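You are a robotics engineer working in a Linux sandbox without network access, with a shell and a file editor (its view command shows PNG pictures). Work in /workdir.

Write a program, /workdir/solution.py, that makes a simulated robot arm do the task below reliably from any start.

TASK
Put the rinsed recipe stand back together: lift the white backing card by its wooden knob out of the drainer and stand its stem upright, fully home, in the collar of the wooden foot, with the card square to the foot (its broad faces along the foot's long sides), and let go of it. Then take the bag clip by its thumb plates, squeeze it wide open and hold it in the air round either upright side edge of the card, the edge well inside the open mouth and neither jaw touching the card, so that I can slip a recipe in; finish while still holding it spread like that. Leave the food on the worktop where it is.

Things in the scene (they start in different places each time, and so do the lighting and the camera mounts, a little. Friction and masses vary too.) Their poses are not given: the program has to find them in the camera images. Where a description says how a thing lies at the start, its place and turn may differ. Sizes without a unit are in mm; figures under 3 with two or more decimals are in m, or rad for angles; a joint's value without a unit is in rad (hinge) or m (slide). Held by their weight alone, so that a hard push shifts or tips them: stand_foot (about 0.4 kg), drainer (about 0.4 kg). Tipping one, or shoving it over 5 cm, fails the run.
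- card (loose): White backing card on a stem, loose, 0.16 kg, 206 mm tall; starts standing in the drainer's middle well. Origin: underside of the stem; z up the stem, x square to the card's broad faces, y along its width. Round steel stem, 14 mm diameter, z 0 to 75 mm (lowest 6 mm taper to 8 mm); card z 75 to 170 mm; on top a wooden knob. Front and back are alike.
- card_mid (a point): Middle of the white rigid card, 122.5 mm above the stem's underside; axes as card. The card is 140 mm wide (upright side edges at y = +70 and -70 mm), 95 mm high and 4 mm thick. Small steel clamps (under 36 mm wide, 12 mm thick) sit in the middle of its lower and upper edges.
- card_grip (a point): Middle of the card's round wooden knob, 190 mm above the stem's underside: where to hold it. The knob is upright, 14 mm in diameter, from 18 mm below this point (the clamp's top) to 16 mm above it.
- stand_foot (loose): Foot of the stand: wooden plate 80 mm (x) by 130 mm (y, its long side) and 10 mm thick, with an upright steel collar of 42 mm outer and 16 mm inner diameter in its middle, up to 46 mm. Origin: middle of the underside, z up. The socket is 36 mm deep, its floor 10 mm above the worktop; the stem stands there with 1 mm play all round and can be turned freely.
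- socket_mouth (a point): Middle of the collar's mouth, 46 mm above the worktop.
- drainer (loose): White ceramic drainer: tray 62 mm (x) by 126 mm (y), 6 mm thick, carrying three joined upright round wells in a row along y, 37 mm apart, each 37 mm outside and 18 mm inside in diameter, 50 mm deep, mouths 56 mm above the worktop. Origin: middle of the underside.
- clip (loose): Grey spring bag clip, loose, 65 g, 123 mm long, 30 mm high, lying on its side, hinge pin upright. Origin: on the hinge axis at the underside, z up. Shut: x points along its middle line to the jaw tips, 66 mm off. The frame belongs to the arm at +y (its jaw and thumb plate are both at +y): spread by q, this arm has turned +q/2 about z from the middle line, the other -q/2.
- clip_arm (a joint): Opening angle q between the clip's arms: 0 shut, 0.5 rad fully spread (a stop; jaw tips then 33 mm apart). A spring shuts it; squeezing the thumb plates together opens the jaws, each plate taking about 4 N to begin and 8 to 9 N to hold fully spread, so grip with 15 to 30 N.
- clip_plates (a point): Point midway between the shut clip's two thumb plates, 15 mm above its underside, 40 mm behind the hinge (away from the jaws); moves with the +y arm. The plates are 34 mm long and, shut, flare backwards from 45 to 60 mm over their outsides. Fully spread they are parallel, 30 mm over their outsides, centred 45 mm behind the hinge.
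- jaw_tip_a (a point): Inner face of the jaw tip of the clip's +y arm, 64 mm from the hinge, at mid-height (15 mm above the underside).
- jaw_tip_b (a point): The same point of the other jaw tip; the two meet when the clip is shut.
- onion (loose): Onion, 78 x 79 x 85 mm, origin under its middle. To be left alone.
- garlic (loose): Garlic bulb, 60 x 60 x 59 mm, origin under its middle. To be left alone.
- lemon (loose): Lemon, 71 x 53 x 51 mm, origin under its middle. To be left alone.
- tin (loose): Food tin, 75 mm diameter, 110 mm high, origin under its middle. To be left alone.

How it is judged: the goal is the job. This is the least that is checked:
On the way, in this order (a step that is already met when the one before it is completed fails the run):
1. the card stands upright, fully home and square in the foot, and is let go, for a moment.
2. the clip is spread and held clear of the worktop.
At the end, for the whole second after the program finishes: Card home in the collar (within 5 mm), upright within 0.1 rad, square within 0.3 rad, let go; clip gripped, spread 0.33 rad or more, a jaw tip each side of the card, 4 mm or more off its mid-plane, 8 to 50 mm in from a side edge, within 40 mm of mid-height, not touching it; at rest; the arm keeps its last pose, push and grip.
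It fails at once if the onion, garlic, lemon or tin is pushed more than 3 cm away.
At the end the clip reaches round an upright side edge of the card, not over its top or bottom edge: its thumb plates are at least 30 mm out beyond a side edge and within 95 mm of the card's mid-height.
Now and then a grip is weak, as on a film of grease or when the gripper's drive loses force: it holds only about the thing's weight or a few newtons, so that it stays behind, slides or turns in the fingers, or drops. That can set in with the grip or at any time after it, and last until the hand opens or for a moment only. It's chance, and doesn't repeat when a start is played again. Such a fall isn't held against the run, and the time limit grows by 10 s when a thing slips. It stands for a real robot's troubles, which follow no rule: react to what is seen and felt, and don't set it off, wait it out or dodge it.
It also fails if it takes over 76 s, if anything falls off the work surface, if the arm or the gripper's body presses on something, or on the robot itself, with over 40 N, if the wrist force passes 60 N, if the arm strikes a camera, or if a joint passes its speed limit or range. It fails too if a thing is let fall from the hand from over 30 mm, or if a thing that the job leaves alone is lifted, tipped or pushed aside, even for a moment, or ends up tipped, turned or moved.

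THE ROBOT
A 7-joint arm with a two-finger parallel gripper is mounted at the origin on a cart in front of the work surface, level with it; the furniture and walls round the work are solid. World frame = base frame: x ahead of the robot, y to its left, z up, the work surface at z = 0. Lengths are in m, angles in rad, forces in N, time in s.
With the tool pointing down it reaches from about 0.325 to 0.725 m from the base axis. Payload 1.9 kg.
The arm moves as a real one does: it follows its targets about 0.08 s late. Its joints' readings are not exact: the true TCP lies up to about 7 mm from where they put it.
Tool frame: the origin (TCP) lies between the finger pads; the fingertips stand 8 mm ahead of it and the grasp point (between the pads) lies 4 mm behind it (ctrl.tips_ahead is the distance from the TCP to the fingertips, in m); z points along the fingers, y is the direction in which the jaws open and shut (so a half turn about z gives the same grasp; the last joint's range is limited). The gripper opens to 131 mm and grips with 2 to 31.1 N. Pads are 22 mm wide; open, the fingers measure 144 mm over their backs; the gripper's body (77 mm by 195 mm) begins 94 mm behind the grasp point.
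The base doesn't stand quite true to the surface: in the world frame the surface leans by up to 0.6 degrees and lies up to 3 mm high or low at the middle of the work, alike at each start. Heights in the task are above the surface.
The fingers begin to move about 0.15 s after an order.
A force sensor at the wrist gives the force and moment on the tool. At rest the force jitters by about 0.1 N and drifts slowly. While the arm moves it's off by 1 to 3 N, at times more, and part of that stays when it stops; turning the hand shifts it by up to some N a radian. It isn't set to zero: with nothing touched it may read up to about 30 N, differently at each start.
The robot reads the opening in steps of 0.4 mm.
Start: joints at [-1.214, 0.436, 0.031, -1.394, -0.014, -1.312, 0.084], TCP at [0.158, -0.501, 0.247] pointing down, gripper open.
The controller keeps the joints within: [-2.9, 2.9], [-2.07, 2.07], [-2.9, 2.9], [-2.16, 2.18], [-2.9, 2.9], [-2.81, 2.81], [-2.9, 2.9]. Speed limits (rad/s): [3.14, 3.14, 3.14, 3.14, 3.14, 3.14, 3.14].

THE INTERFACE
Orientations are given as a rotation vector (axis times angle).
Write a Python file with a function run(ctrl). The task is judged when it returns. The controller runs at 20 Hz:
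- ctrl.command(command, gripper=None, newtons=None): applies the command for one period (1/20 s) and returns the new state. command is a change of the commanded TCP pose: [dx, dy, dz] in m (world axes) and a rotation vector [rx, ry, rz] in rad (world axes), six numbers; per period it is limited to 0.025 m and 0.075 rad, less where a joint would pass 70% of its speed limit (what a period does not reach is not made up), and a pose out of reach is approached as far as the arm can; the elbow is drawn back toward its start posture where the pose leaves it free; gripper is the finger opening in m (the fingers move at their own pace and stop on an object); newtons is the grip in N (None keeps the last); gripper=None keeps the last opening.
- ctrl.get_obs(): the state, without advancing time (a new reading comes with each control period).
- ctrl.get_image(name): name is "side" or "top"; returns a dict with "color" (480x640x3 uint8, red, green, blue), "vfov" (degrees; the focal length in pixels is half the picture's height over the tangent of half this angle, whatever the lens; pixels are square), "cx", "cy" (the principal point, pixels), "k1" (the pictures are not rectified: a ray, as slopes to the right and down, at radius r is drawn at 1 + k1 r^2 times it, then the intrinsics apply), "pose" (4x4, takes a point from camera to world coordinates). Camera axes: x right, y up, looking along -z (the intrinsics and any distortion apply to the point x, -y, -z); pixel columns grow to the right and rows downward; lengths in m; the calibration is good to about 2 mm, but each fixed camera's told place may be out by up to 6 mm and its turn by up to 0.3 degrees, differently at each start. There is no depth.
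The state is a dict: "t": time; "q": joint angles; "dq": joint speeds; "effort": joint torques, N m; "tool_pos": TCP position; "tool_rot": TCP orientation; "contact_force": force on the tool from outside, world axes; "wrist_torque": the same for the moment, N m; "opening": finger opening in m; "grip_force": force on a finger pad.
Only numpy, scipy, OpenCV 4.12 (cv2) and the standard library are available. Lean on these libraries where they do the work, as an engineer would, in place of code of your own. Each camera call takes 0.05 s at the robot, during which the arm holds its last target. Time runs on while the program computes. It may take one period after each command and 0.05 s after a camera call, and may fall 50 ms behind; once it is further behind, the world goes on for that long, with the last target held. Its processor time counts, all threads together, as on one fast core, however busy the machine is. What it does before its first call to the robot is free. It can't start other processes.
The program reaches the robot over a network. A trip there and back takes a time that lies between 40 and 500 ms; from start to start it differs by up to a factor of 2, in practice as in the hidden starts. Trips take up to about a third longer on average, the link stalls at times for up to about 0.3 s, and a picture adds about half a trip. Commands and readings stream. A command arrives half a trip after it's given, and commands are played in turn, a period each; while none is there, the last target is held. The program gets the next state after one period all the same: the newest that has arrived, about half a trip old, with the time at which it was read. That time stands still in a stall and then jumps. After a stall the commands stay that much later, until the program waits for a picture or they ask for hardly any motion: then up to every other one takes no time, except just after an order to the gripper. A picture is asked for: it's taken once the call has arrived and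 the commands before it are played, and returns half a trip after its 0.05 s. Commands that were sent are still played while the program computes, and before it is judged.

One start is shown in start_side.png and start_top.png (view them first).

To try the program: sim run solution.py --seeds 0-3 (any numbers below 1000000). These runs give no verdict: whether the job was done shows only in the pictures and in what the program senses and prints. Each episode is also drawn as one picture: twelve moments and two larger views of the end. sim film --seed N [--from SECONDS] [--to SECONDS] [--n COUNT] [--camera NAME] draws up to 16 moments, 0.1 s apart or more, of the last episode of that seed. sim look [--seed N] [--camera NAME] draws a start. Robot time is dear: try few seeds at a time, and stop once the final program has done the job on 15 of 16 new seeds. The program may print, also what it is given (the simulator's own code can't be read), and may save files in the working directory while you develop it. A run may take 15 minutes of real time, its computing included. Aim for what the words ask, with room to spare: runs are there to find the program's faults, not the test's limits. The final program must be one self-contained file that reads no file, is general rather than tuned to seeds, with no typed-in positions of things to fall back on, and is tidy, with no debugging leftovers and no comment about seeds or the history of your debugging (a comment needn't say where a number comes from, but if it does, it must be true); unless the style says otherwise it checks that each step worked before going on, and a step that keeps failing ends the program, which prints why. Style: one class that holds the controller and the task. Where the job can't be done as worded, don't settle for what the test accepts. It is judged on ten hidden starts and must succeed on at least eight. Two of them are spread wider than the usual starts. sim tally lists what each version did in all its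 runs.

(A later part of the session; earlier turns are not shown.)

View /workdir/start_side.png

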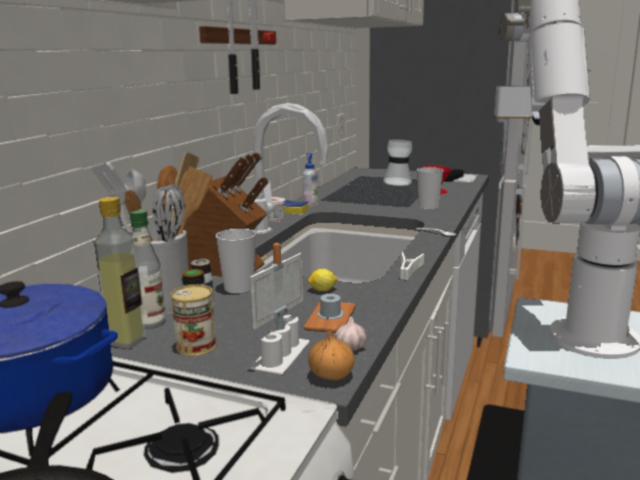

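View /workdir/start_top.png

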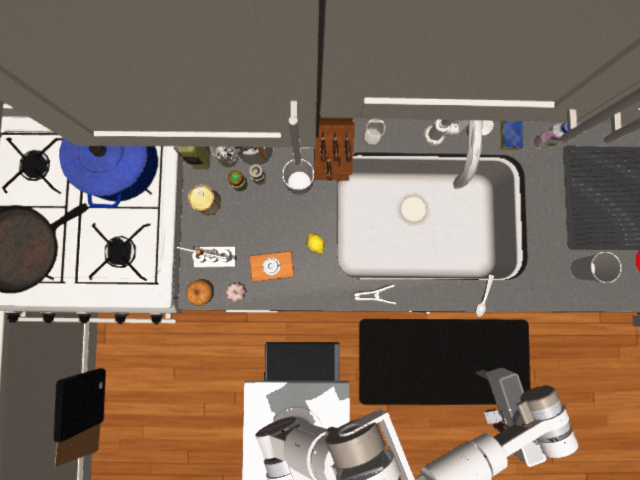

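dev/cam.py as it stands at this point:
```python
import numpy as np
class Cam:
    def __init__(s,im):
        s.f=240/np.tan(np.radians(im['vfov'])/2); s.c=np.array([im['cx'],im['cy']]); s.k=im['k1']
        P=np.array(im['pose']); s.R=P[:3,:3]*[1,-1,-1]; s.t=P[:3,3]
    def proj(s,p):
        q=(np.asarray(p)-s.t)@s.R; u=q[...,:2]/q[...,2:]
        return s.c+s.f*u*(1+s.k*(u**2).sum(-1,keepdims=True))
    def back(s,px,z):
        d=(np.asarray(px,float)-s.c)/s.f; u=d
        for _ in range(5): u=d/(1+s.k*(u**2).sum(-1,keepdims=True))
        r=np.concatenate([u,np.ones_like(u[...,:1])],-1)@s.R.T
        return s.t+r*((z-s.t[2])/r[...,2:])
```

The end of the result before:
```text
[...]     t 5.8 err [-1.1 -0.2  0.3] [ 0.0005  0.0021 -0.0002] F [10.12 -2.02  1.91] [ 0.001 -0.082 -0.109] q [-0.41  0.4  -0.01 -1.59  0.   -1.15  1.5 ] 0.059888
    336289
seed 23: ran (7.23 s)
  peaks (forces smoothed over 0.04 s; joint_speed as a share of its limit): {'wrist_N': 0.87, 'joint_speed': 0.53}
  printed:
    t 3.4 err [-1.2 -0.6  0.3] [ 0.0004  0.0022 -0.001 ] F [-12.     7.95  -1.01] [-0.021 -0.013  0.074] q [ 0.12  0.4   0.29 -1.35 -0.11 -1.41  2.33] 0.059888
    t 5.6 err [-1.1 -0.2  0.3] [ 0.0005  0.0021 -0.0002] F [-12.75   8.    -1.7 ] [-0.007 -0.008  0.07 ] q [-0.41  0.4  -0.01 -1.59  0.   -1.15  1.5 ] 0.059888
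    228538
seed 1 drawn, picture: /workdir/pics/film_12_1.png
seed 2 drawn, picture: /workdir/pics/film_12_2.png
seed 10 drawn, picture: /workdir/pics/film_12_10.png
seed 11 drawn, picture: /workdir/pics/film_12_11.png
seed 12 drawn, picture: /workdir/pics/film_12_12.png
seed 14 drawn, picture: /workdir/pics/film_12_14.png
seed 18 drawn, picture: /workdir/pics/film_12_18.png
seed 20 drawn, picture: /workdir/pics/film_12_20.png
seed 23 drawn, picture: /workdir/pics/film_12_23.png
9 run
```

```bash
cd /workdir; python3 - <<'E'
import re,os
t=open('ex2.log').read()
for s,k in re.findall(r'seed (\d+): ran.*?\n    (\d{6})\n',t,re.S): os.rename(f'data/c{k}.pkl',f'data/s{s}.pkl')
E
cat > dev/v4.py <<'E'
import sys,pickle,cv2; sys.path.insert(0,'dev')
from cam import *
rows=[]
for k,i in ((0,1),(0,2),(1,1),(1,2)):
  T=[]
  for s in (1,2,10,11,12,14,18,20,23):
    pc=pickle.load(open(f'data/s{s}.pkl','rb'))[1][i]
    c=Cam(pc[k]); u=c.proj(pc[2]['tool_pos']+[0,0,.19 if k==0 else .02]); u0=np.round(u).astype(int); w,h,sc=((55,75,2),(27.5,40,4))[k]
    im=cv2.resize(pc[k]['color'][u0[1]-h:u0[1]+h,int(u0[0]-w):int(u0[0]+w),::-1],None,fx=sc,fy=sc,interpolation=cv2.INTER_CUBIC)
    cv2.circle(im,tuple(((u-u0+[w,h]+.5)*sc).astype(int)),2,(0,0,255),-1); T.append(im)
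  rows.append(np.hstack(T))
cv2.imwrite('z1.png',np.vstack(rows))
E
python3 dev/v4.py
```

View /workdir/z1.png

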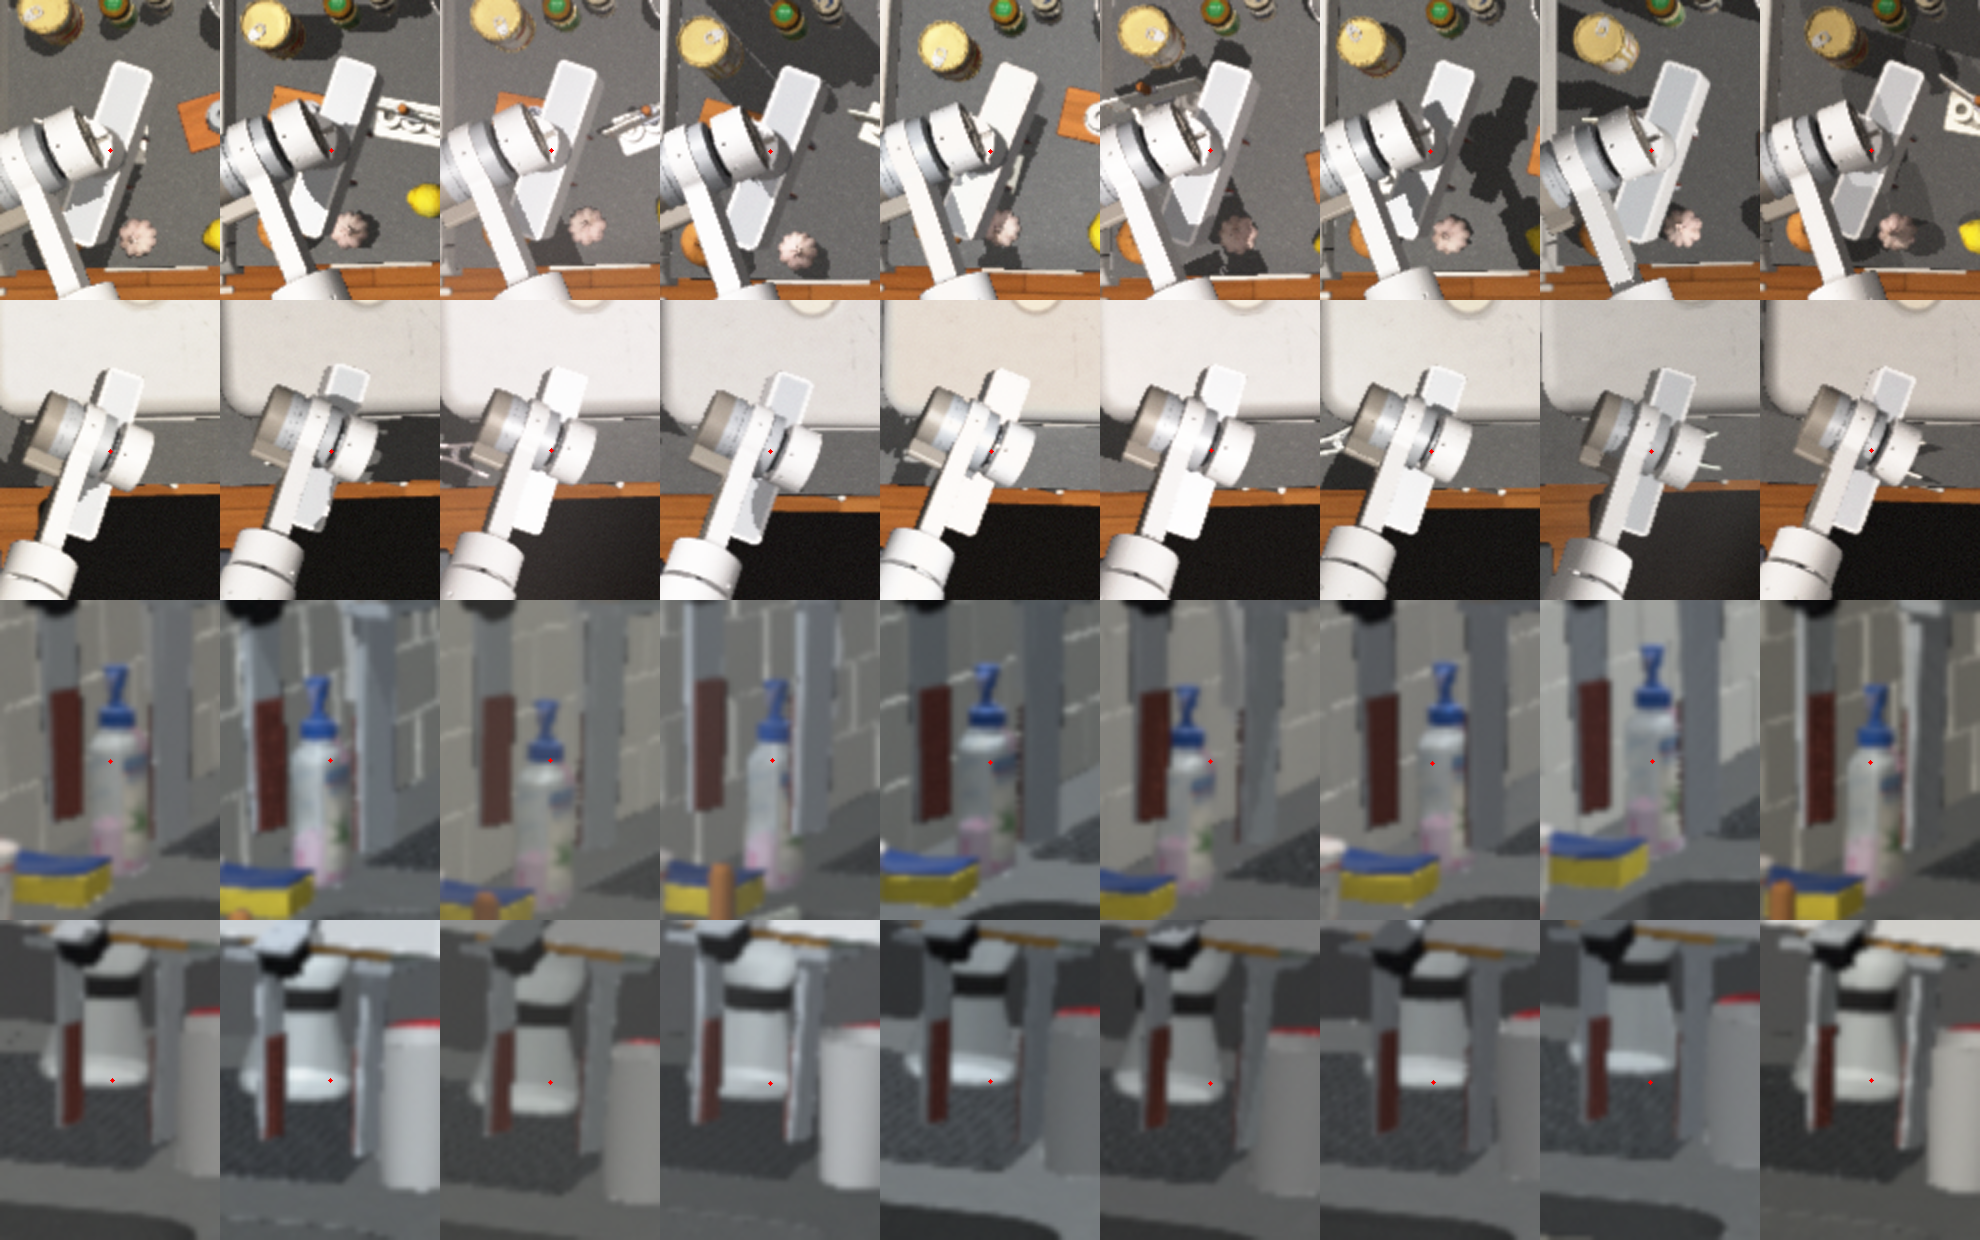

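```bash
cd /workdir; cat > dev/vis.py <<'E'
from types import SimpleNamespace
import cv2
import numpy as np
from scipy.optimize import minimize
from scipy.spatial.transform import Rotation

cv2.setNumThreads(1)
UP = np.array([0.0, 0.0, 1.0])

def make_view(shot, shift=0.0):
    rgb = shot["color"].astype(np.float32)
    r, g, b = cv2.split(rgb)
    pose = np.asarray(shot["pose"])
    return SimpleNamespace(
        rgb=rgb,
        focal=0.5 * rgb.shape[0] / np.tan(np.radians(shot["vfov"]) / 2),
        centre=np.array([shot["cx"], shot["cy"]]), k1=shot["k1"],
        axes=pose[:3, :3] * [1, -1, -1], eye=pose[:3, 3] + shift,
        grey=(r + g + b) / 3,
        white=np.minimum(np.minimum(r, g), b),
        wood=np.maximum(np.minimum(r - b, 2 * (r - g)), 0),
        maroon=np.maximum(r - g - 1.6 * np.maximum(g - b, 0), 0))

def project(view, points):
    local = (points - view.eye) @ view.axes
    ray = local[..., :2] / local[..., 2:]
    return view.centre + view.focal * ray * (1 + view.k1 * (ray ** 2).sum(-1, keepdims=True))

def sample(image, pixels):
    flat = pixels.reshape(-1, pixels.shape[-2], 2) if pixels.ndim==3 else pixels.reshape(len(pixels),-1,2)
    return cv2.remap(image, flat.astype(np.float32), None, cv2.INTER_LINEAR).reshape(pixels.shape[:-1])

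def across(view, image, lines, offsets, count=10):
    """lines (K,S,2,3) -> list of (K,S,count)"""
    ends = project(view, lines)
    start, span = ends[..., :1, :], ends[..., 1:, :] - ends[..., :1, :]
    left = span[..., ::-1] * [1, -1] / (np.linalg.norm(span, axis=-1, keepdims=True) + 1e-9)
    on = start + span * ((np.arange(count) + 0.5) / count)[:, None]
    return [sample(image, on + d * left) for d in offsets]

def soft(x): return np.sign(x) * (np.sqrt(np.abs(x) + 4) - 2)

def step_score(view, image, lines, count=10):
    inside, outside = across(view, image, lines, (0.9, -0.9), count)
    return soft(inside - outside).mean((1, 2))

def ridge_score(view, image, lines, count=10):
    left, middle, right = across(view, image, lines, (1.7, 0, -1.7), count)
    return (soft(middle - left) + soft(middle - right)).mean((1, 2)) / 2

def fit(score, guess, reach, steps):
    guess, steps = np.asarray(guess, float), np.asarray(steps, float)
    axes = [np.arange(-n, n + 1) for n in np.round(np.asarray(reach) / steps)]
    grid = np.stack(np.meshgrid(*axes, indexing="ij"), -1).reshape(-1, len(guess))
    best = grid[np.argmax(score(guess + grid * steps))]
    simplex = best + 0.5 * np.vstack([np.zeros(len(guess)), np.eye(len(guess))])
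    result = minimize(lambda x: -score((guess + x * steps)[None])[0], best, method="Nelder-Mead",
                      options=dict(initial_simplex=simplex, xatol=0.04, fatol=1.0, maxfev=120))
    return guess + result.x * steps, -result.fun

def outline(corners):
    corners = np.asarray(corners, float)
    return np.stack([corners, np.roll(corners, -1, 0)], 1)

def rectangle(half_x, half_y, z):
    return outline([(half_x, -half_y, z), (half_x, half_y, z), (-half_x, half_y, z), (-half_x, -half_y, z)])

def place(lines, poses):
    x, y, yaw = np.atleast_2d(poses).T[:3, :, None, None]
    c, s = np.cos(yaw), np.sin(yaw)
    return np.stack([x + c * lines[..., 0] - s * lines[..., 1], y + s * lines[..., 0] + c * lines[..., 1], 0 * x + lines[..., 2]], -1)

CELL=0.003
AREA = np.stack(np.meshgrid(np.arange(0.26, 0.82, CELL), np.arange(-0.65, 0.55, CELL)), -1)
def plan(view, image, z):
    return sample(image, project(view, np.dstack([AREA, np.full(AREA.shape[:2], z)])))

def sweep(picture, lines, yaws, filled):
    best = (-1, None)
    size = int(np.linalg.norm(lines[..., :2], axis=-1).max() / CELL) + 4
    for yaw in yaws:
        drawn = np.round((place(lines, (0, 0, yaw))[0, ..., :2] / CELL + size) * 16).astype(np.int32)
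        stencil = np.zeros((2 * size + 1,) * 2, np.uint8)
        if filled:
            cv2.fillPoly(stencil, [drawn[:, 0].copy()], 255, cv2.LINE_AA, 4)
            cv2.circle(stencil, (size, size), int(.024 / CELL), 0, -1)
        else:
            cv2.polylines(stencil, list(drawn), False, 255, 1, cv2.LINE_AA, 4)
        match = cv2.matchTemplate(picture, stencil.astype(np.float32), cv2.TM_CCOEFF_NORMED)
        _, value, _, (col, row) = cv2.minMaxLoc(match)
        if value > best[0]:
            best = value, np.r_[AREA[row + size, col + size], yaw]
    return best

FOOT = rectangle(.04, .065, .009)
TRAY = rectangle(.031, .063, .005)
CARD_TOP = np.array([[(0, .02, 0), (0, .07, 0)], [(0, -.02, 0), (0, -.07, 0)]])
CLIP = np.array([[(x0, s * y0, .03), (x1, s * y1, .03)] for s in (1, -1) for x0, y0, x1, y1 in
                 ((0.008, .0105, .066, .0065), (-.004, .0125, -.056, .028))] + [[(0, -.008, .03), (0, .008, .03)]])

def woodness(view):
    return np.minimum(view.wood / (view.grey + 10), 0.5)

def find_foot(top):
    match, pose = sweep(plan(top, woodness(top), .01), FOOT, np.arange(-np.pi/2, np.pi/2, .17), True)
    pose, score = fit(lambda p: step_score(top, top.wood, place(FOOT, p),16), pose, (.004, .004, .1), (.002, .002, .025))
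    return pose, match, score

def find_clip(top):
    thin = cv2.morphologyEx(np.log(top.white + 20), cv2.MORPH_TOPHAT, np.ones((5, 5), np.uint8))
    match, pose = sweep(plan(top, thin, .03)+np.random.rand(*AREA.shape[:2]).astype(np.float32)*.02, CLIP, np.arange(-np.pi, np.pi, .13), False)
    pose, score = fit(lambda p: ridge_score(top, top.white, place(CLIP, p)), pose, (.006, .006, .08), (.002, .002, .04))
    return pose, match, score

def find_knobs(top, z):
    wood = plan(top, top.wood, z)
    spot = cv2.GaussianBlur(wood - cv2.morphologyEx(wood, cv2.MORPH_OPEN, np.ones((7, 7), np.uint8)), (0, 0), 1.3)
    ring = np.zeros((15,15),np.uint8); cv2.circle(ring,(7,7),6,1,1)
    spot -= cv2.dilate(wood, ring)
    out=[]
    for _ in range(3):
        _, v, _, (col, row) = cv2.minMaxLoc(spot)
        out.append((AREA[row, col], v)); spot[max(row-6,0):row+7, max(col-6,0):col+7] = -99
    return out

def knob_centre(top, xy, z):
    d = np.stack(np.meshgrid(*[np.linspace(-.014, .014, 29)] * 2), -1)
    for _ in range(2):
        w = sample(top.wood, project(top, np.dstack([xy + d, np.full(d.shape[:2], z)])))
        w = np.maximum(w - 0.4 * w.max(), 0)
        xy = xy + (d * w[..., None]).sum((0, 1)) / w.sum()
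    return xy

def post(view, x, y, z0, z1, radius):
    """Outline of an upright cylinder as the camera sees it."""
    side = np.cross(np.array([x, y, 0]) - view.eye, UP); side *= radius / np.linalg.norm(side)
    return outline([np.array([x, y, z]) + s * side for s, z in ((1, z0), (1, z1), (-1, z1), (-1, z0))])
E
cat > dev/t1.py <<'E'
import sys,pickle,time; sys.path.insert(0,'dev')
from vis import *
np.set_printoptions(precision=4,suppress=True,linewidth=200)
base=pickle.load(open('data/s1.pkl','rb'))[1][0][0]
T=[]
for s in range(24):
    sh=dict(base,color=cv2.imread(f'looks/top_{s}.png')[...,::-1]); top=make_view(sh)
    t0=time.process_time(); f=find_foot(top); t1=time.process_time(); c=find_clip(top); t2=time.process_time(); k=find_knobs(top,.21)
    xy=knob_centre(top,k[0][0],.21)
    tr=fit(lambda p: step_score(top, top.white, place(TRAY, p),16), np.r_[xy,0], (.018,.018,1.57),(.003,.003,.08))
    ya=fit(lambda p: ridge_score(top, top.white, place(CARD_TOP+[0,0,.176], p),14), np.r_[xy,0], (.002,.002,1.57),(.002,.002,.02))
    print(s,'foot %.2f %.1f clip %.2f %.1f'%(f[1],f[2],c[1],c[2]),'knob',np.array([v for _,v in k]).round(),'tray %.1f'%tr[1],((xy-tr[0][:2])*1e3).round(1),'card %.1f'%ya[1],((ya[0][:2]-xy)*1e3).round(1),'t %.2f %.2f %.2f'%(t1-t0,t2-t1,time.process_time()-t2),f[0],c[0])
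    im=cv2.resize(sh['color'][190:320,160:430,::-1],None,fx=2.4,fy=2.4,interpolation=cv2.INTER_CUBIC)
    for L,p in ((FOOT,f[0]),(CLIP,c[0]),(TRAY,tr[0]),(CARD_TOP+[0,0,.176],ya[0])):
        u=(project(top,place(L,p)[0])-[160,190]+.5)*2.4-.5
        cv2.polylines(im,list((u*16).astype(np.int32)),False,(255,0,0) if len(L)>2 else (0,0,255),1,cv2.LINE_AA,4)
    T.append(im)
for h in (0,1): cv2.imwrite(f'z{h+1}.png',np.vstack([np.hstack(T[i:i+3]) for i in range(12*h,12*h+12,3)]))
E
python3 dev/t1.py
```

View /workdir/z1.png

View /workdir/z2.png

```text
0 foot 0.84 8.2 clip 0.75 6.9 knob [63. 23.  0.] tray 6.7 [ 6.7 -0.2] card 6.9 [-1.2  1.6] t 0.05 0.10 0.08 [ 0.5028  0.2322 -0.3154] [ 0.3683 -0.2378  1.6284]
1 foot 0.96 8.4 clip 0.62 7.3 knob [61. 16.  0.] tray 7.5 [ 1.2 -1.7] card 6.0 [0.6 1.2] t 0.05 0.09 0.06 [0.5903 0.0396 0.2665] [ 0.4166 -0.2323  1.3366]
2 foot 0.96 7.6 clip 0.65 7.2 knob [64. 19.  6.] tray 7.7 [5.2 0.7] card 6.2 [-0.4  0.2] t 0.04 0.09 0.06 [ 0.5772  0.2384 -0.2339] [ 0.4228 -0.2476  1.9983]
3 foot 0.92 7.3 clip 0.72 6.8 knob [55. 27.  0.] tray 8.0 [3. 1.] card 4.9 [0.9 2.9] t 0.04 0.09 0.07 [ 0.5207 -0.0314  0.0406] [ 0.4092 -0.1636  1.5789]
4 foot 0.95 9.0 clip 0.67 6.3 knob [77. 26.  0.] tray 7.0 [ 7.3 -0.6] card 4.8 [-0.4 -0.6] t 0.04 0.10 0.06 [ 0.5222  0.248  -0.2418] [ 0.3909 -0.1394  1.9999]
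5 foot 0.92 7.7 clip 0.69 6.3 knob [69.  2.  0.] tray 6.6 [ 7.8 -2.1] card 4.5 [-0.6  2.4] t 0.04 0.09 0.06 [ 0.5428 -0.0157 -0.1286] [ 0.4046 -0.2096  1.5068]
6 foot 0.93 7.5 clip 0.82 6.5 knob [54. 11.  1.] tray 6.1 [4.5 2. ] card 5.1 [-1.  -1.8] t 0.04 0.09 0.07 [ 0.5825  0.2497 -0.1136] [ 0.4158 -0.1577  1.2778]
7 foot 0.95 8.2 clip 0.69 6.9 knob [63. 21.  0.] tray 6.7 [ 2.3 -5.3] card 6.0 [-0.5 -2.8] t 0.04 0.09 0.06 [ 0.563   0.081  -0.1657] [ 0.4186 -0.2096  2.0153]
8 foot 0.92 8.4 clip 0.65 6.5 knob [69.  0.  0.] tray 7.3 [ 8.7 -2.2] card 6.3 [-0.4  0.9] t 0.04 0.10 0.06 [0.5146 0.2437 0.1759] [ 0.3925 -0.1414  1.3424]
9 foot 0.96 8.1 clip 0.79 7.2 knob [70.  5.  0.] tray 6.5 [8.9 2.4] card 5.3 [-0.8  0.4] t 0.05 0.10 0.06 [ 0.533  -0.0147  0.1361] [ 0.4046 -0.1398  1.4009]
10 foot 0.95 7.4 clip 0.79 6.8 knob [60.  9.  0.] tray 6.7 [ 5.2 -3.1] card 6.5 [-0.2  0.4] t 0.05 0.09 0.06 [ 0.5694  0.2521 -0.2046] [ 0.4059 -0.1247  1.4036]
11 foot 0.93 7.7 clip 0.81 7.9 knob [73.  1.  0.] tray 7.5 [10.7  0.7] card 6.1 [-0.4  0.2] t 0.04 0.09 0.06 [ 0.5502  0.2591 -0.315 ] [ 0.3652 -0.2767  1.5459]
12 foot 0.95 7.5 clip 0.76 6.8 knob [68.  8.  4.] tray 7.1 [ 6.5 -2. ] card 5.9 [-0.8  1.6] t 0.04 0.09 0.06 [ 0.5839  0.0398 -0.2408] [ 0.3884 -0.2079  1.5752]
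13 foot 0.93 7.7 clip 0.77 7.1 knob [72. 20.  5.] tray 7.6 [1.8 2.3] card 6.4 [-0.9 -0.8] t 0.04 0.09 0.06 [ 0.4794  0.0476 -0.1426] [ 0.4036 -0.2295  1.5119]
14 foot 0.93 7.9 clip 0.66 7.5 knob [64.  3.  0.] tray 5.7 [9.8 1. ] card 8.1 [-1.7  1.5] t 0.04 0.09 0.06 [ 0.4815 -0.0103  0.2239] [ 0.3884 -0.2479  1.3288]
15 foot 0.91 8.4 clip 0.70 6.3 knob [76.  0.  0.] tray 5.9 [8.  3.6] card 5.7 [-0.3 -1.5] t 0.04 0.09 0.06 [ 0.5225  0.2511 -0.2814] [ 0.3968 -0.3138  1.4448]
16 foot 0.94 8.5 clip 0.76 6.6 knob [84.  3.  1.] tray 6.9 [5.7 0.9] card 6.1 [-0.6 -0.3] t 0.04 0.10 0.06 [ 0.5734  0.006  -0.1057] [ 0.4179 -0.1551  1.6983]
17 foot 0.94 7.1 clip 0.75 7.0 knob [37.  9.  0.] tray 7.8 [2.5 0.4] card 4.4 [1.5 1.4] t 0.04 0.09 0.06 [ 0.5993  0.2272 -0.0784] [ 0.4317 -0.1786  1.6295]
18 foot 0.95 7.5 clip 0.78 6.9 knob [55.  0.  0.] tray 6.3 [8.7 1.1] card 7.0 [-0.8 -1.4] t 0.04 0.09 0.06 [ 0.5157 -0.0245 -0.2616] [ 0.415  -0.1628  1.7708]
19 foot 0.94 7.4 clip 0.77 7.1 knob [62.  0.  0.] tray 6.9 [ 7.3 -0.9] card 4.9 [-0.4  1.2] t 0.04 0.09 0.06 [ 0.4783 -0.0163 -0.2594] [ 0.408  -0.2451  1.4149]
20 foot 0.91 6.8 clip 0.71 7.0 knob [63. 13.  0.] tray 8.2 [ 2.5 -5.5] card 5.7 [0.4 3.2] t 0.04 0.09 0.06 [ 0.508  -0.0064  0.0138] [ 0.3932 -0.3195  1.6263]
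21 foot 0.92 7.3 clip 0.76 7.0 knob [61. 11.  4.] tray 6.5 [ 6.3 -0.9] card 7.0 [-0.1 -2.1] t 0.04 0.09 0.07 [ 0.5286  0.2699 -0.2877] [ 0.3871 -0.1603  1.3886]
22 foot 0.93 8.0 clip 0.75 6.7 knob [79. 28.  0.] tray 6.8 [ 6.  -0.8] card 5.3 [-0.3 -1.1] t 0.04 0.09 0.06 [0.5022 0.0518 0.0643] [ 0.3724 -0.3141  1.2888]
23 foot 0.94 6.7 clip 0.66 6.6 knob [53. 14.  0.] tray 7.3 [ 4.7 -4. ] card 6.2 [-1.5 -0.9] t 0.04 0.09 0.06 [ 0.5575  0.2525 -0.2779] [ 0.3898 -0.2834  1.4497]
```

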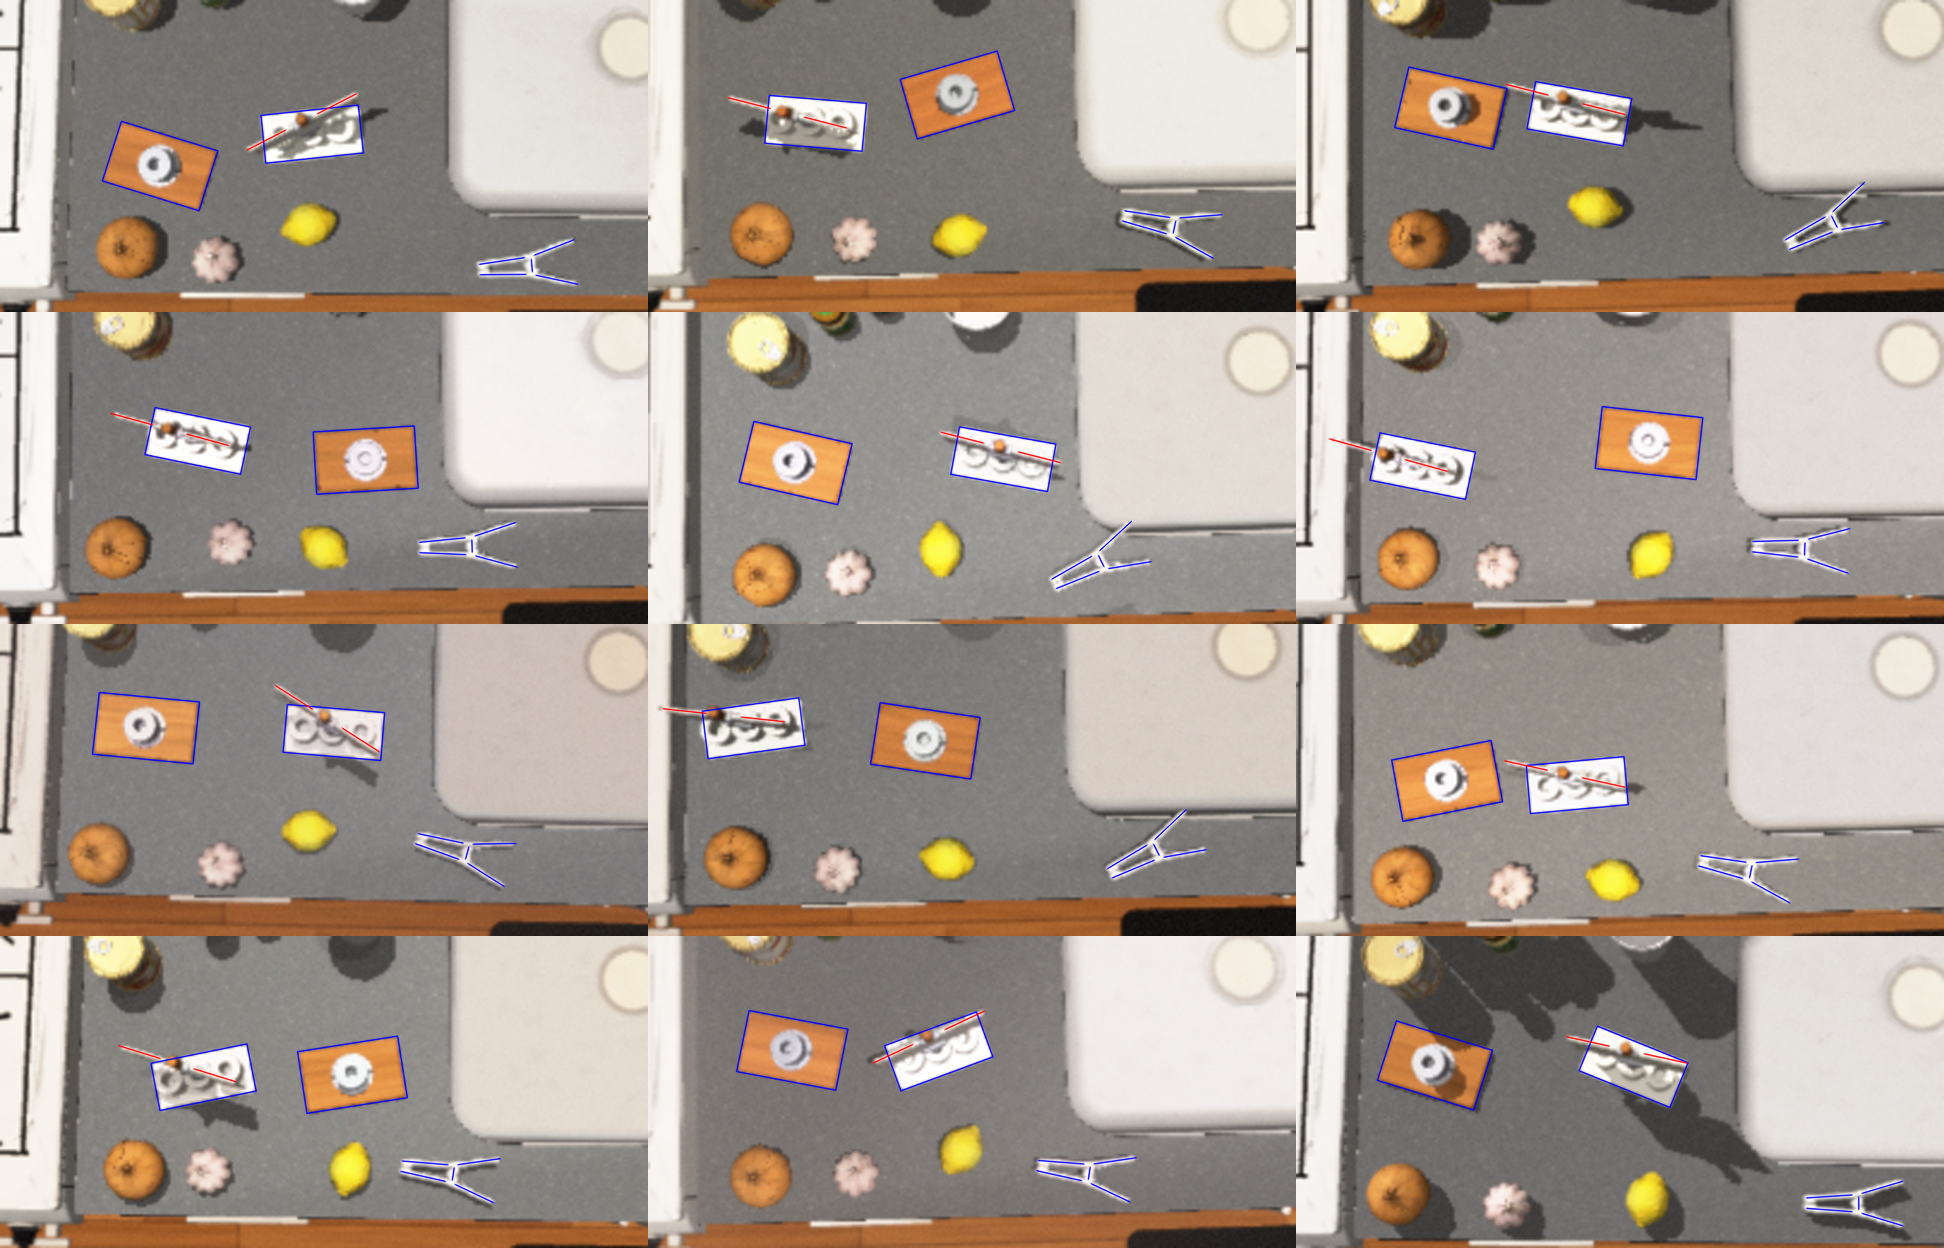

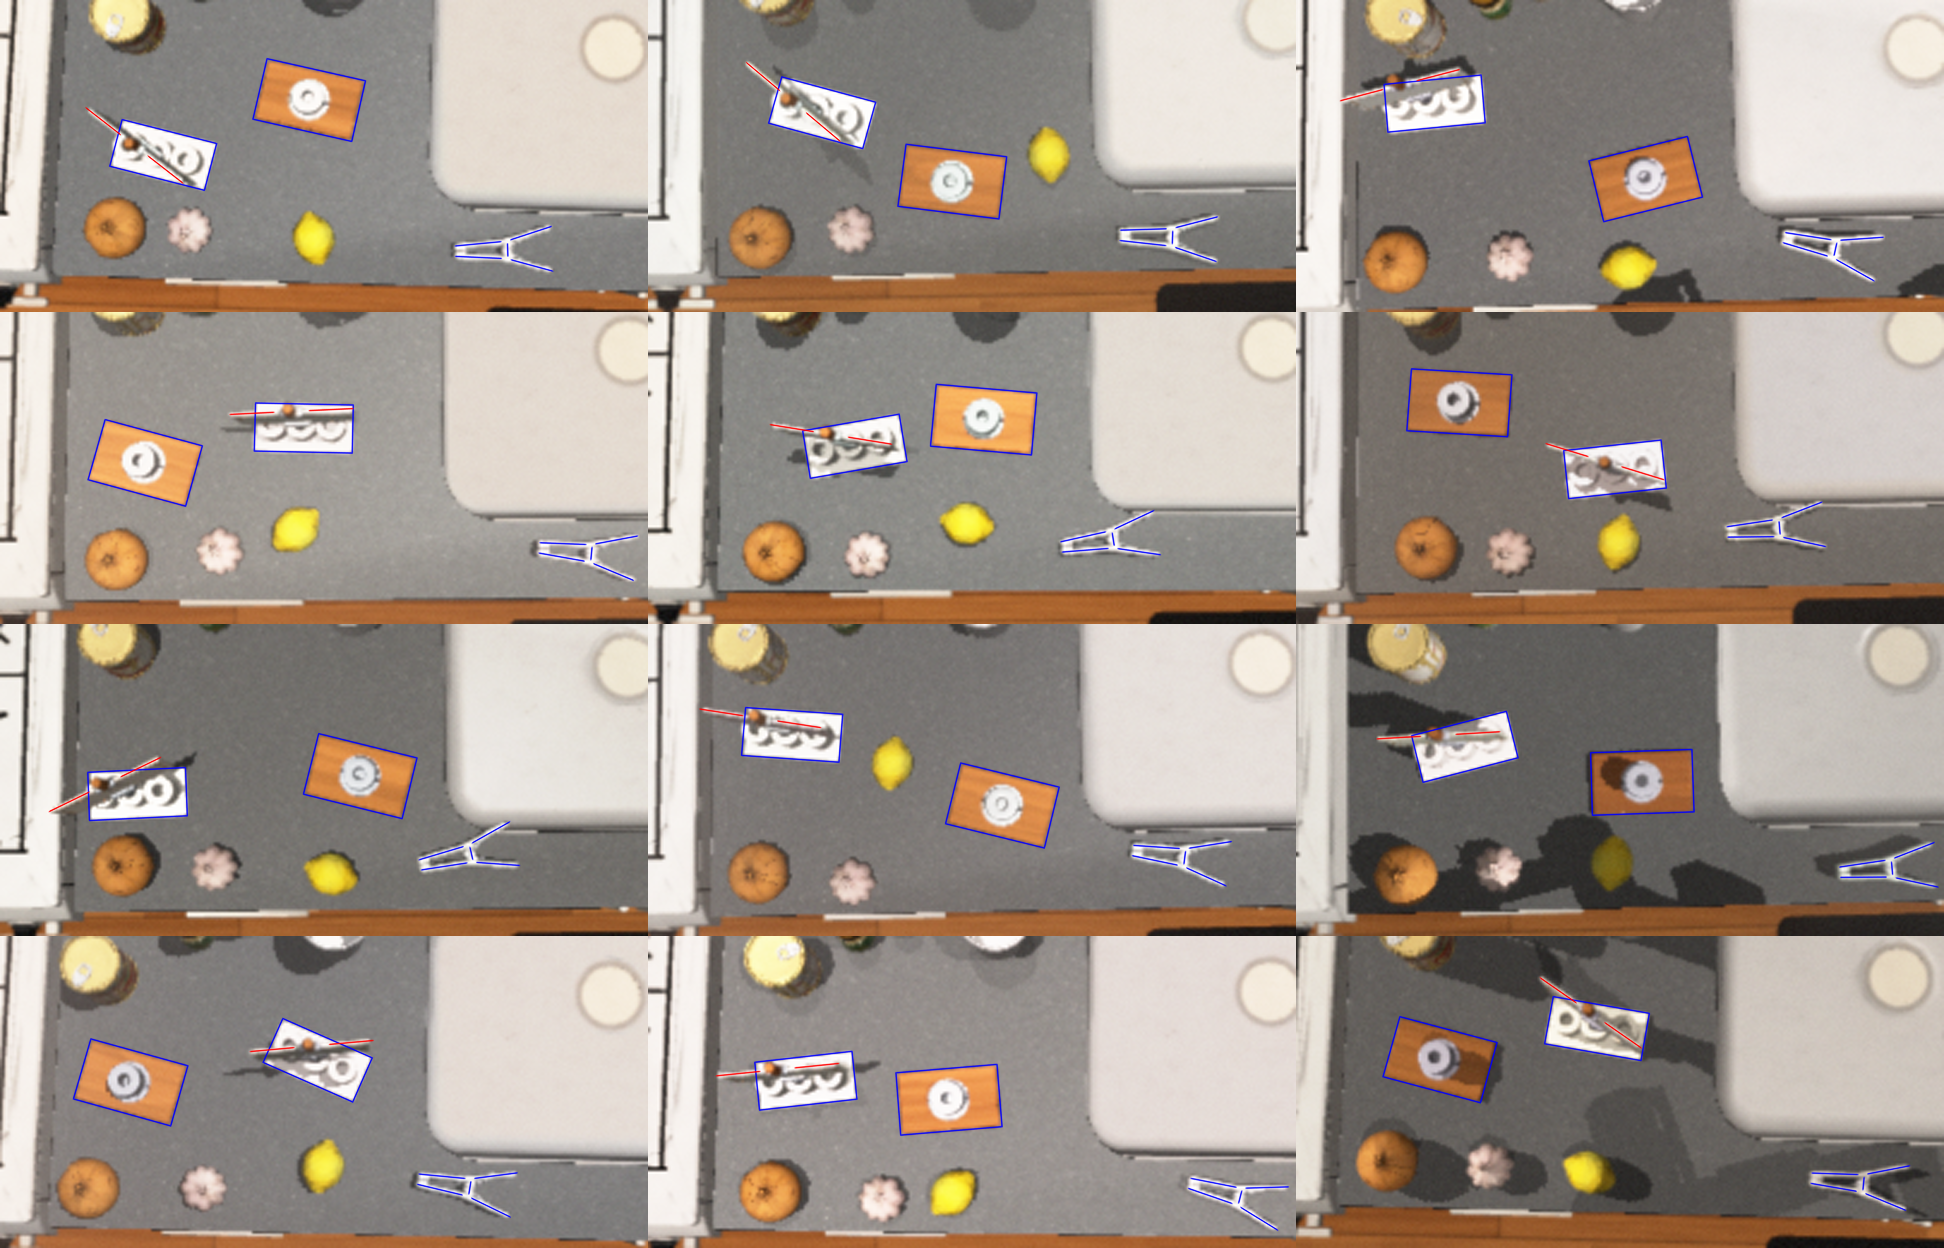

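```bash
cd /workdir; cat > dev/t2.py <<'E'
import sys,pickle,time; sys.path.insert(0,'dev')
from vis import *
np.set_printoptions(precision=1,suppress=True,linewidth=220)
def body(H):
    return np.array([[(.022,-.045,-H),(.022,-.09,-H)],[(.016,-.0975,-H),(-.016,-.0975,-H)],[(-.022,-.09,-H),(-.022,-.045,-H)]])
def pad(op): return outline([(.011,-op/2,.008),(-.011,-op/2,.008),(-.011,-op/2,-.055),(.011,-op/2,-.055)])
for s in (1,2,10,11,12,14,18,20,23):
    pics=pickle.load(open(f'data/s{s}.pkl','rb'))[1]
    top=make_view(pics[0][0]); side=make_view(pics[0][1])
    f=find_foot(top)[0]; k=find_knobs(top,.21); xy=knob_centre(top,k[0][0],.21)
    tr=fit(lambda p: step_score(top, top.white, place(TRAY, p),16), np.r_[xy,0], (.018,.018,1.57),(.003,.003,.08))[0]
    B=side.axes[:,:2].T
    def reg(im,L): return fit(lambda p: step_score(side,im,L+(p@B)[:,None,None]),(0,0),(.02,.02),(.002,.002))
    r1=reg(side.wood,place(rectangle(.04,.065,.007),f)[0]); r2=reg(side.wood,post(side,*xy,.178,.212,.007)); r3=reg(side.white,place(rectangle(.031,.063,.005),tr)[0])
    print(s,'knob-tray',(xy-tr[:2])*1e3,'y %.2f'%xy[1],' | foot',r1[0]*1e3,'%.1f'%r1[1],'knob',r2[0]*1e3,'%.1f'%r2[1],'tray',r3[0]*1e3,'%.1f'%r3[1])
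    shift=-(r2[0]@B)
    for i in (1,2):
        t=make_view(pics[i][0]); sd=make_view(pics[i][1],shift); o=pics[i][2]; R=Rotation.from_rotvec(o['tool_rot']).as_matrix()
        Lb=body(.19)@R.T+o['tool_pos']; Lp=pad(o['opening'])@R.T+o['tool_pos']
        a=fit(lambda p: step_score(t,t.white,Lb+np.c_[p,0*p[:,0]][:,None,None]),(0,0),(.02,.02),(.002,.002))
        b=fit(lambda p: step_score(sd,sd.maroon,Lp+(p@B)[:,None,None]),(0,0),(.026,.026),(.002,.002))
        # intersect
        def perp(v,P,d):
            r=(P+d)-v.eye; r/=np.linalg.norm(r); M=np.eye(3)-np.outer(r,r); return M,M@d
        M1,y1=perp(t,Lb.mean((0,1)),np.r_[a[0],0]); M2,y2=perp(sd,Lp.mean((0,1)),b[0]@B)
        off=np.linalg.lstsq(np.vstack([M1,M2]),np.r_[y1,y2],rcond=None)[0]
        print('      body',a[0]*1e3,'%.1f'%a[1],'pad',b[0]*1e3,'%.1f'%b[1],'off',off*1e3,'res top',(y1-M1@off)*1e3)
E
python3 dev/t2.py
```

```text
1 knob-tray [ 1.2 -1.7] y 0.22  | foot [ 1.5 -6.2] 3.2 knob [ 0.8 -4.4] 4.1 tray [ 2.6 -5.3] 3.9
      body [-3.9  7.4] 8.8 pad [14.   8.6] 1.1 off [-9.9  5.5 -5.8] res top [6.6 2.6 1.2]
      body [-3.1 10.5] 5.3 pad [-12.8   3.7] 0.7 off [ 3.1 12.  -1.7] res top [-6.2 -1.7  0.1]
2 knob-tray [ 1. -1.] y 0.08  | foot [-1.7  3.8] 4.5 knob [-2.   4.6] 5.0 tray [-1.9  5.3] 5.1
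      body [4.6 3. ] 9.2 pad [9.3 6.7] 1.0 off [-2.   0.8 -5.2] res top [7.1 2.8 1.5]
      body [4.4 4.3] 3.7 pad [-19.5   3.4] 0.9 off [11.3  5.6 -3.1] res top [-6.7 -1.9  0. ]
10 knob-tray [ 2.1 -0.9] y 0.05  | foot [-0.5  2. ] 3.6 knob [-2.9  2.9] 3.3 tray [-3.   4.7] 4.5
      body [0.3 2.6] 8.3 pad [11.3 18.8] 0.7 off [ -5.1   2.1 -16.4] res top [7.4 2.9 1.5]
      body [0.3 5.8] 4.5 pad [ 7.9 10. ] 0.5 off [-4.3  2.9 -8.9] res top [ 5.   1.3 -0. ]
11 knob-tray [ 1.7 -0.2] y 0.01  | foot [-17.5  -6.9] 3.3 knob [-16.8  -6.2] 4.2 tray [-17.   -4.1] 4.1
      body [-7.   0.8] 10.0 pad [-8.5  5.4] 0.6 off [-0.1  4.7 -6.1] res top [-5.9 -2.6 -1.3]
      body [-6.3  2.9] 3.7 pad [-8.7  3.9] 0.7 off [ 0.4  4.2 -3.5] res top [-6.6 -2.   0.1]
12 knob-tray [ 1.2 -1.7] y 0.23  | foot [-0.6 -1.1] 1.1 knob [-1.1 -5.6] 3.3 tray [ 0.2 -3. ] 4.1
      body [-0.6  4.8] 8.5 pad [10.5  9.9] 1.0 off [-5.8  3.4 -7.6] res top [6.1 2.4 1.3]
      body [-0.7  7.7] 5.6 pad [ 5.5 10.2] 0.6 off [-3.8  5.2 -8.9] res top [3.5 0.9 0. ]
14 knob-tray [ 2.3 -0.8] y 0.27  | foot [-4.6 -3.9] 4.4 knob [-3.5 -2.1] 3.7 tray [-4.  -2.7] 4.3
      body [-2.1  8.5] 9.2 pad [11.3 15.2] 0.9 off [ -7.7   7.5 -11.6] res top [7.1 2.7 1.5]
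      body [-0.6  9.6] 4.6 pad [-17.3   4.6] 0.6 off [ 6.8 10.8 -4. ] res top [-7.2 -1.9 -0. ]
18 knob-tray [ 2.  -1.3] y 0.29  | foot [ 3.2 -0.3] 4.6 knob [ 2.  -1.6] 3.8 tray [ 2.  -0.6] 5.1
      body [1.3 5.2] 9.0 pad [9.8 6.6] 0.8 off [-4.6  3.2 -4.3] res top [6.3 2.5 1.4]
      body [2.7 9.1] 4.3 pad [-19.2   7.1] 0.6 off [ 9.6  9.9 -6.3] res top [-6.5 -1.9 -0.1]
20 knob-tray [ 1.5 -1.5] y 0.20  | foot [-8.1 -5.7] 4.2 knob [-10.5  -3.1] 3.8 tray [-9.3 -2.1] 4.5
      body [-1.4 -2.6] 6.5 pad [18.7  7.8] 0.8 off [-8.7 -5.1 -6.9] res top [7.9 3.3 1.4]
      body [-0.5 -2.8] 5.7 pad [-9.4 -0.9] 0.7 off [ 4.6 -1.2  0.4] res top [-5.1 -1.5  0.2]
23 knob-tray [ 1.1 -0.1] y 0.03  | foot [0.1 1.9] 3.3 knob [-3.   2.9] 4.9 tray [-3.5  4. ] 4.5
      body [ 0.8 -1.6] 9.6 pad [14. 12.] 0.8 off [ -5.4  -3.2 -10.4] res top [7.4 3.  1.5]
      body [0.2 0.8] 4.1 pad [7.9 6.7] 0.7 off [-3.7 -1.5 -6.4] res top [ 4.2  1.1 -0. ]
```

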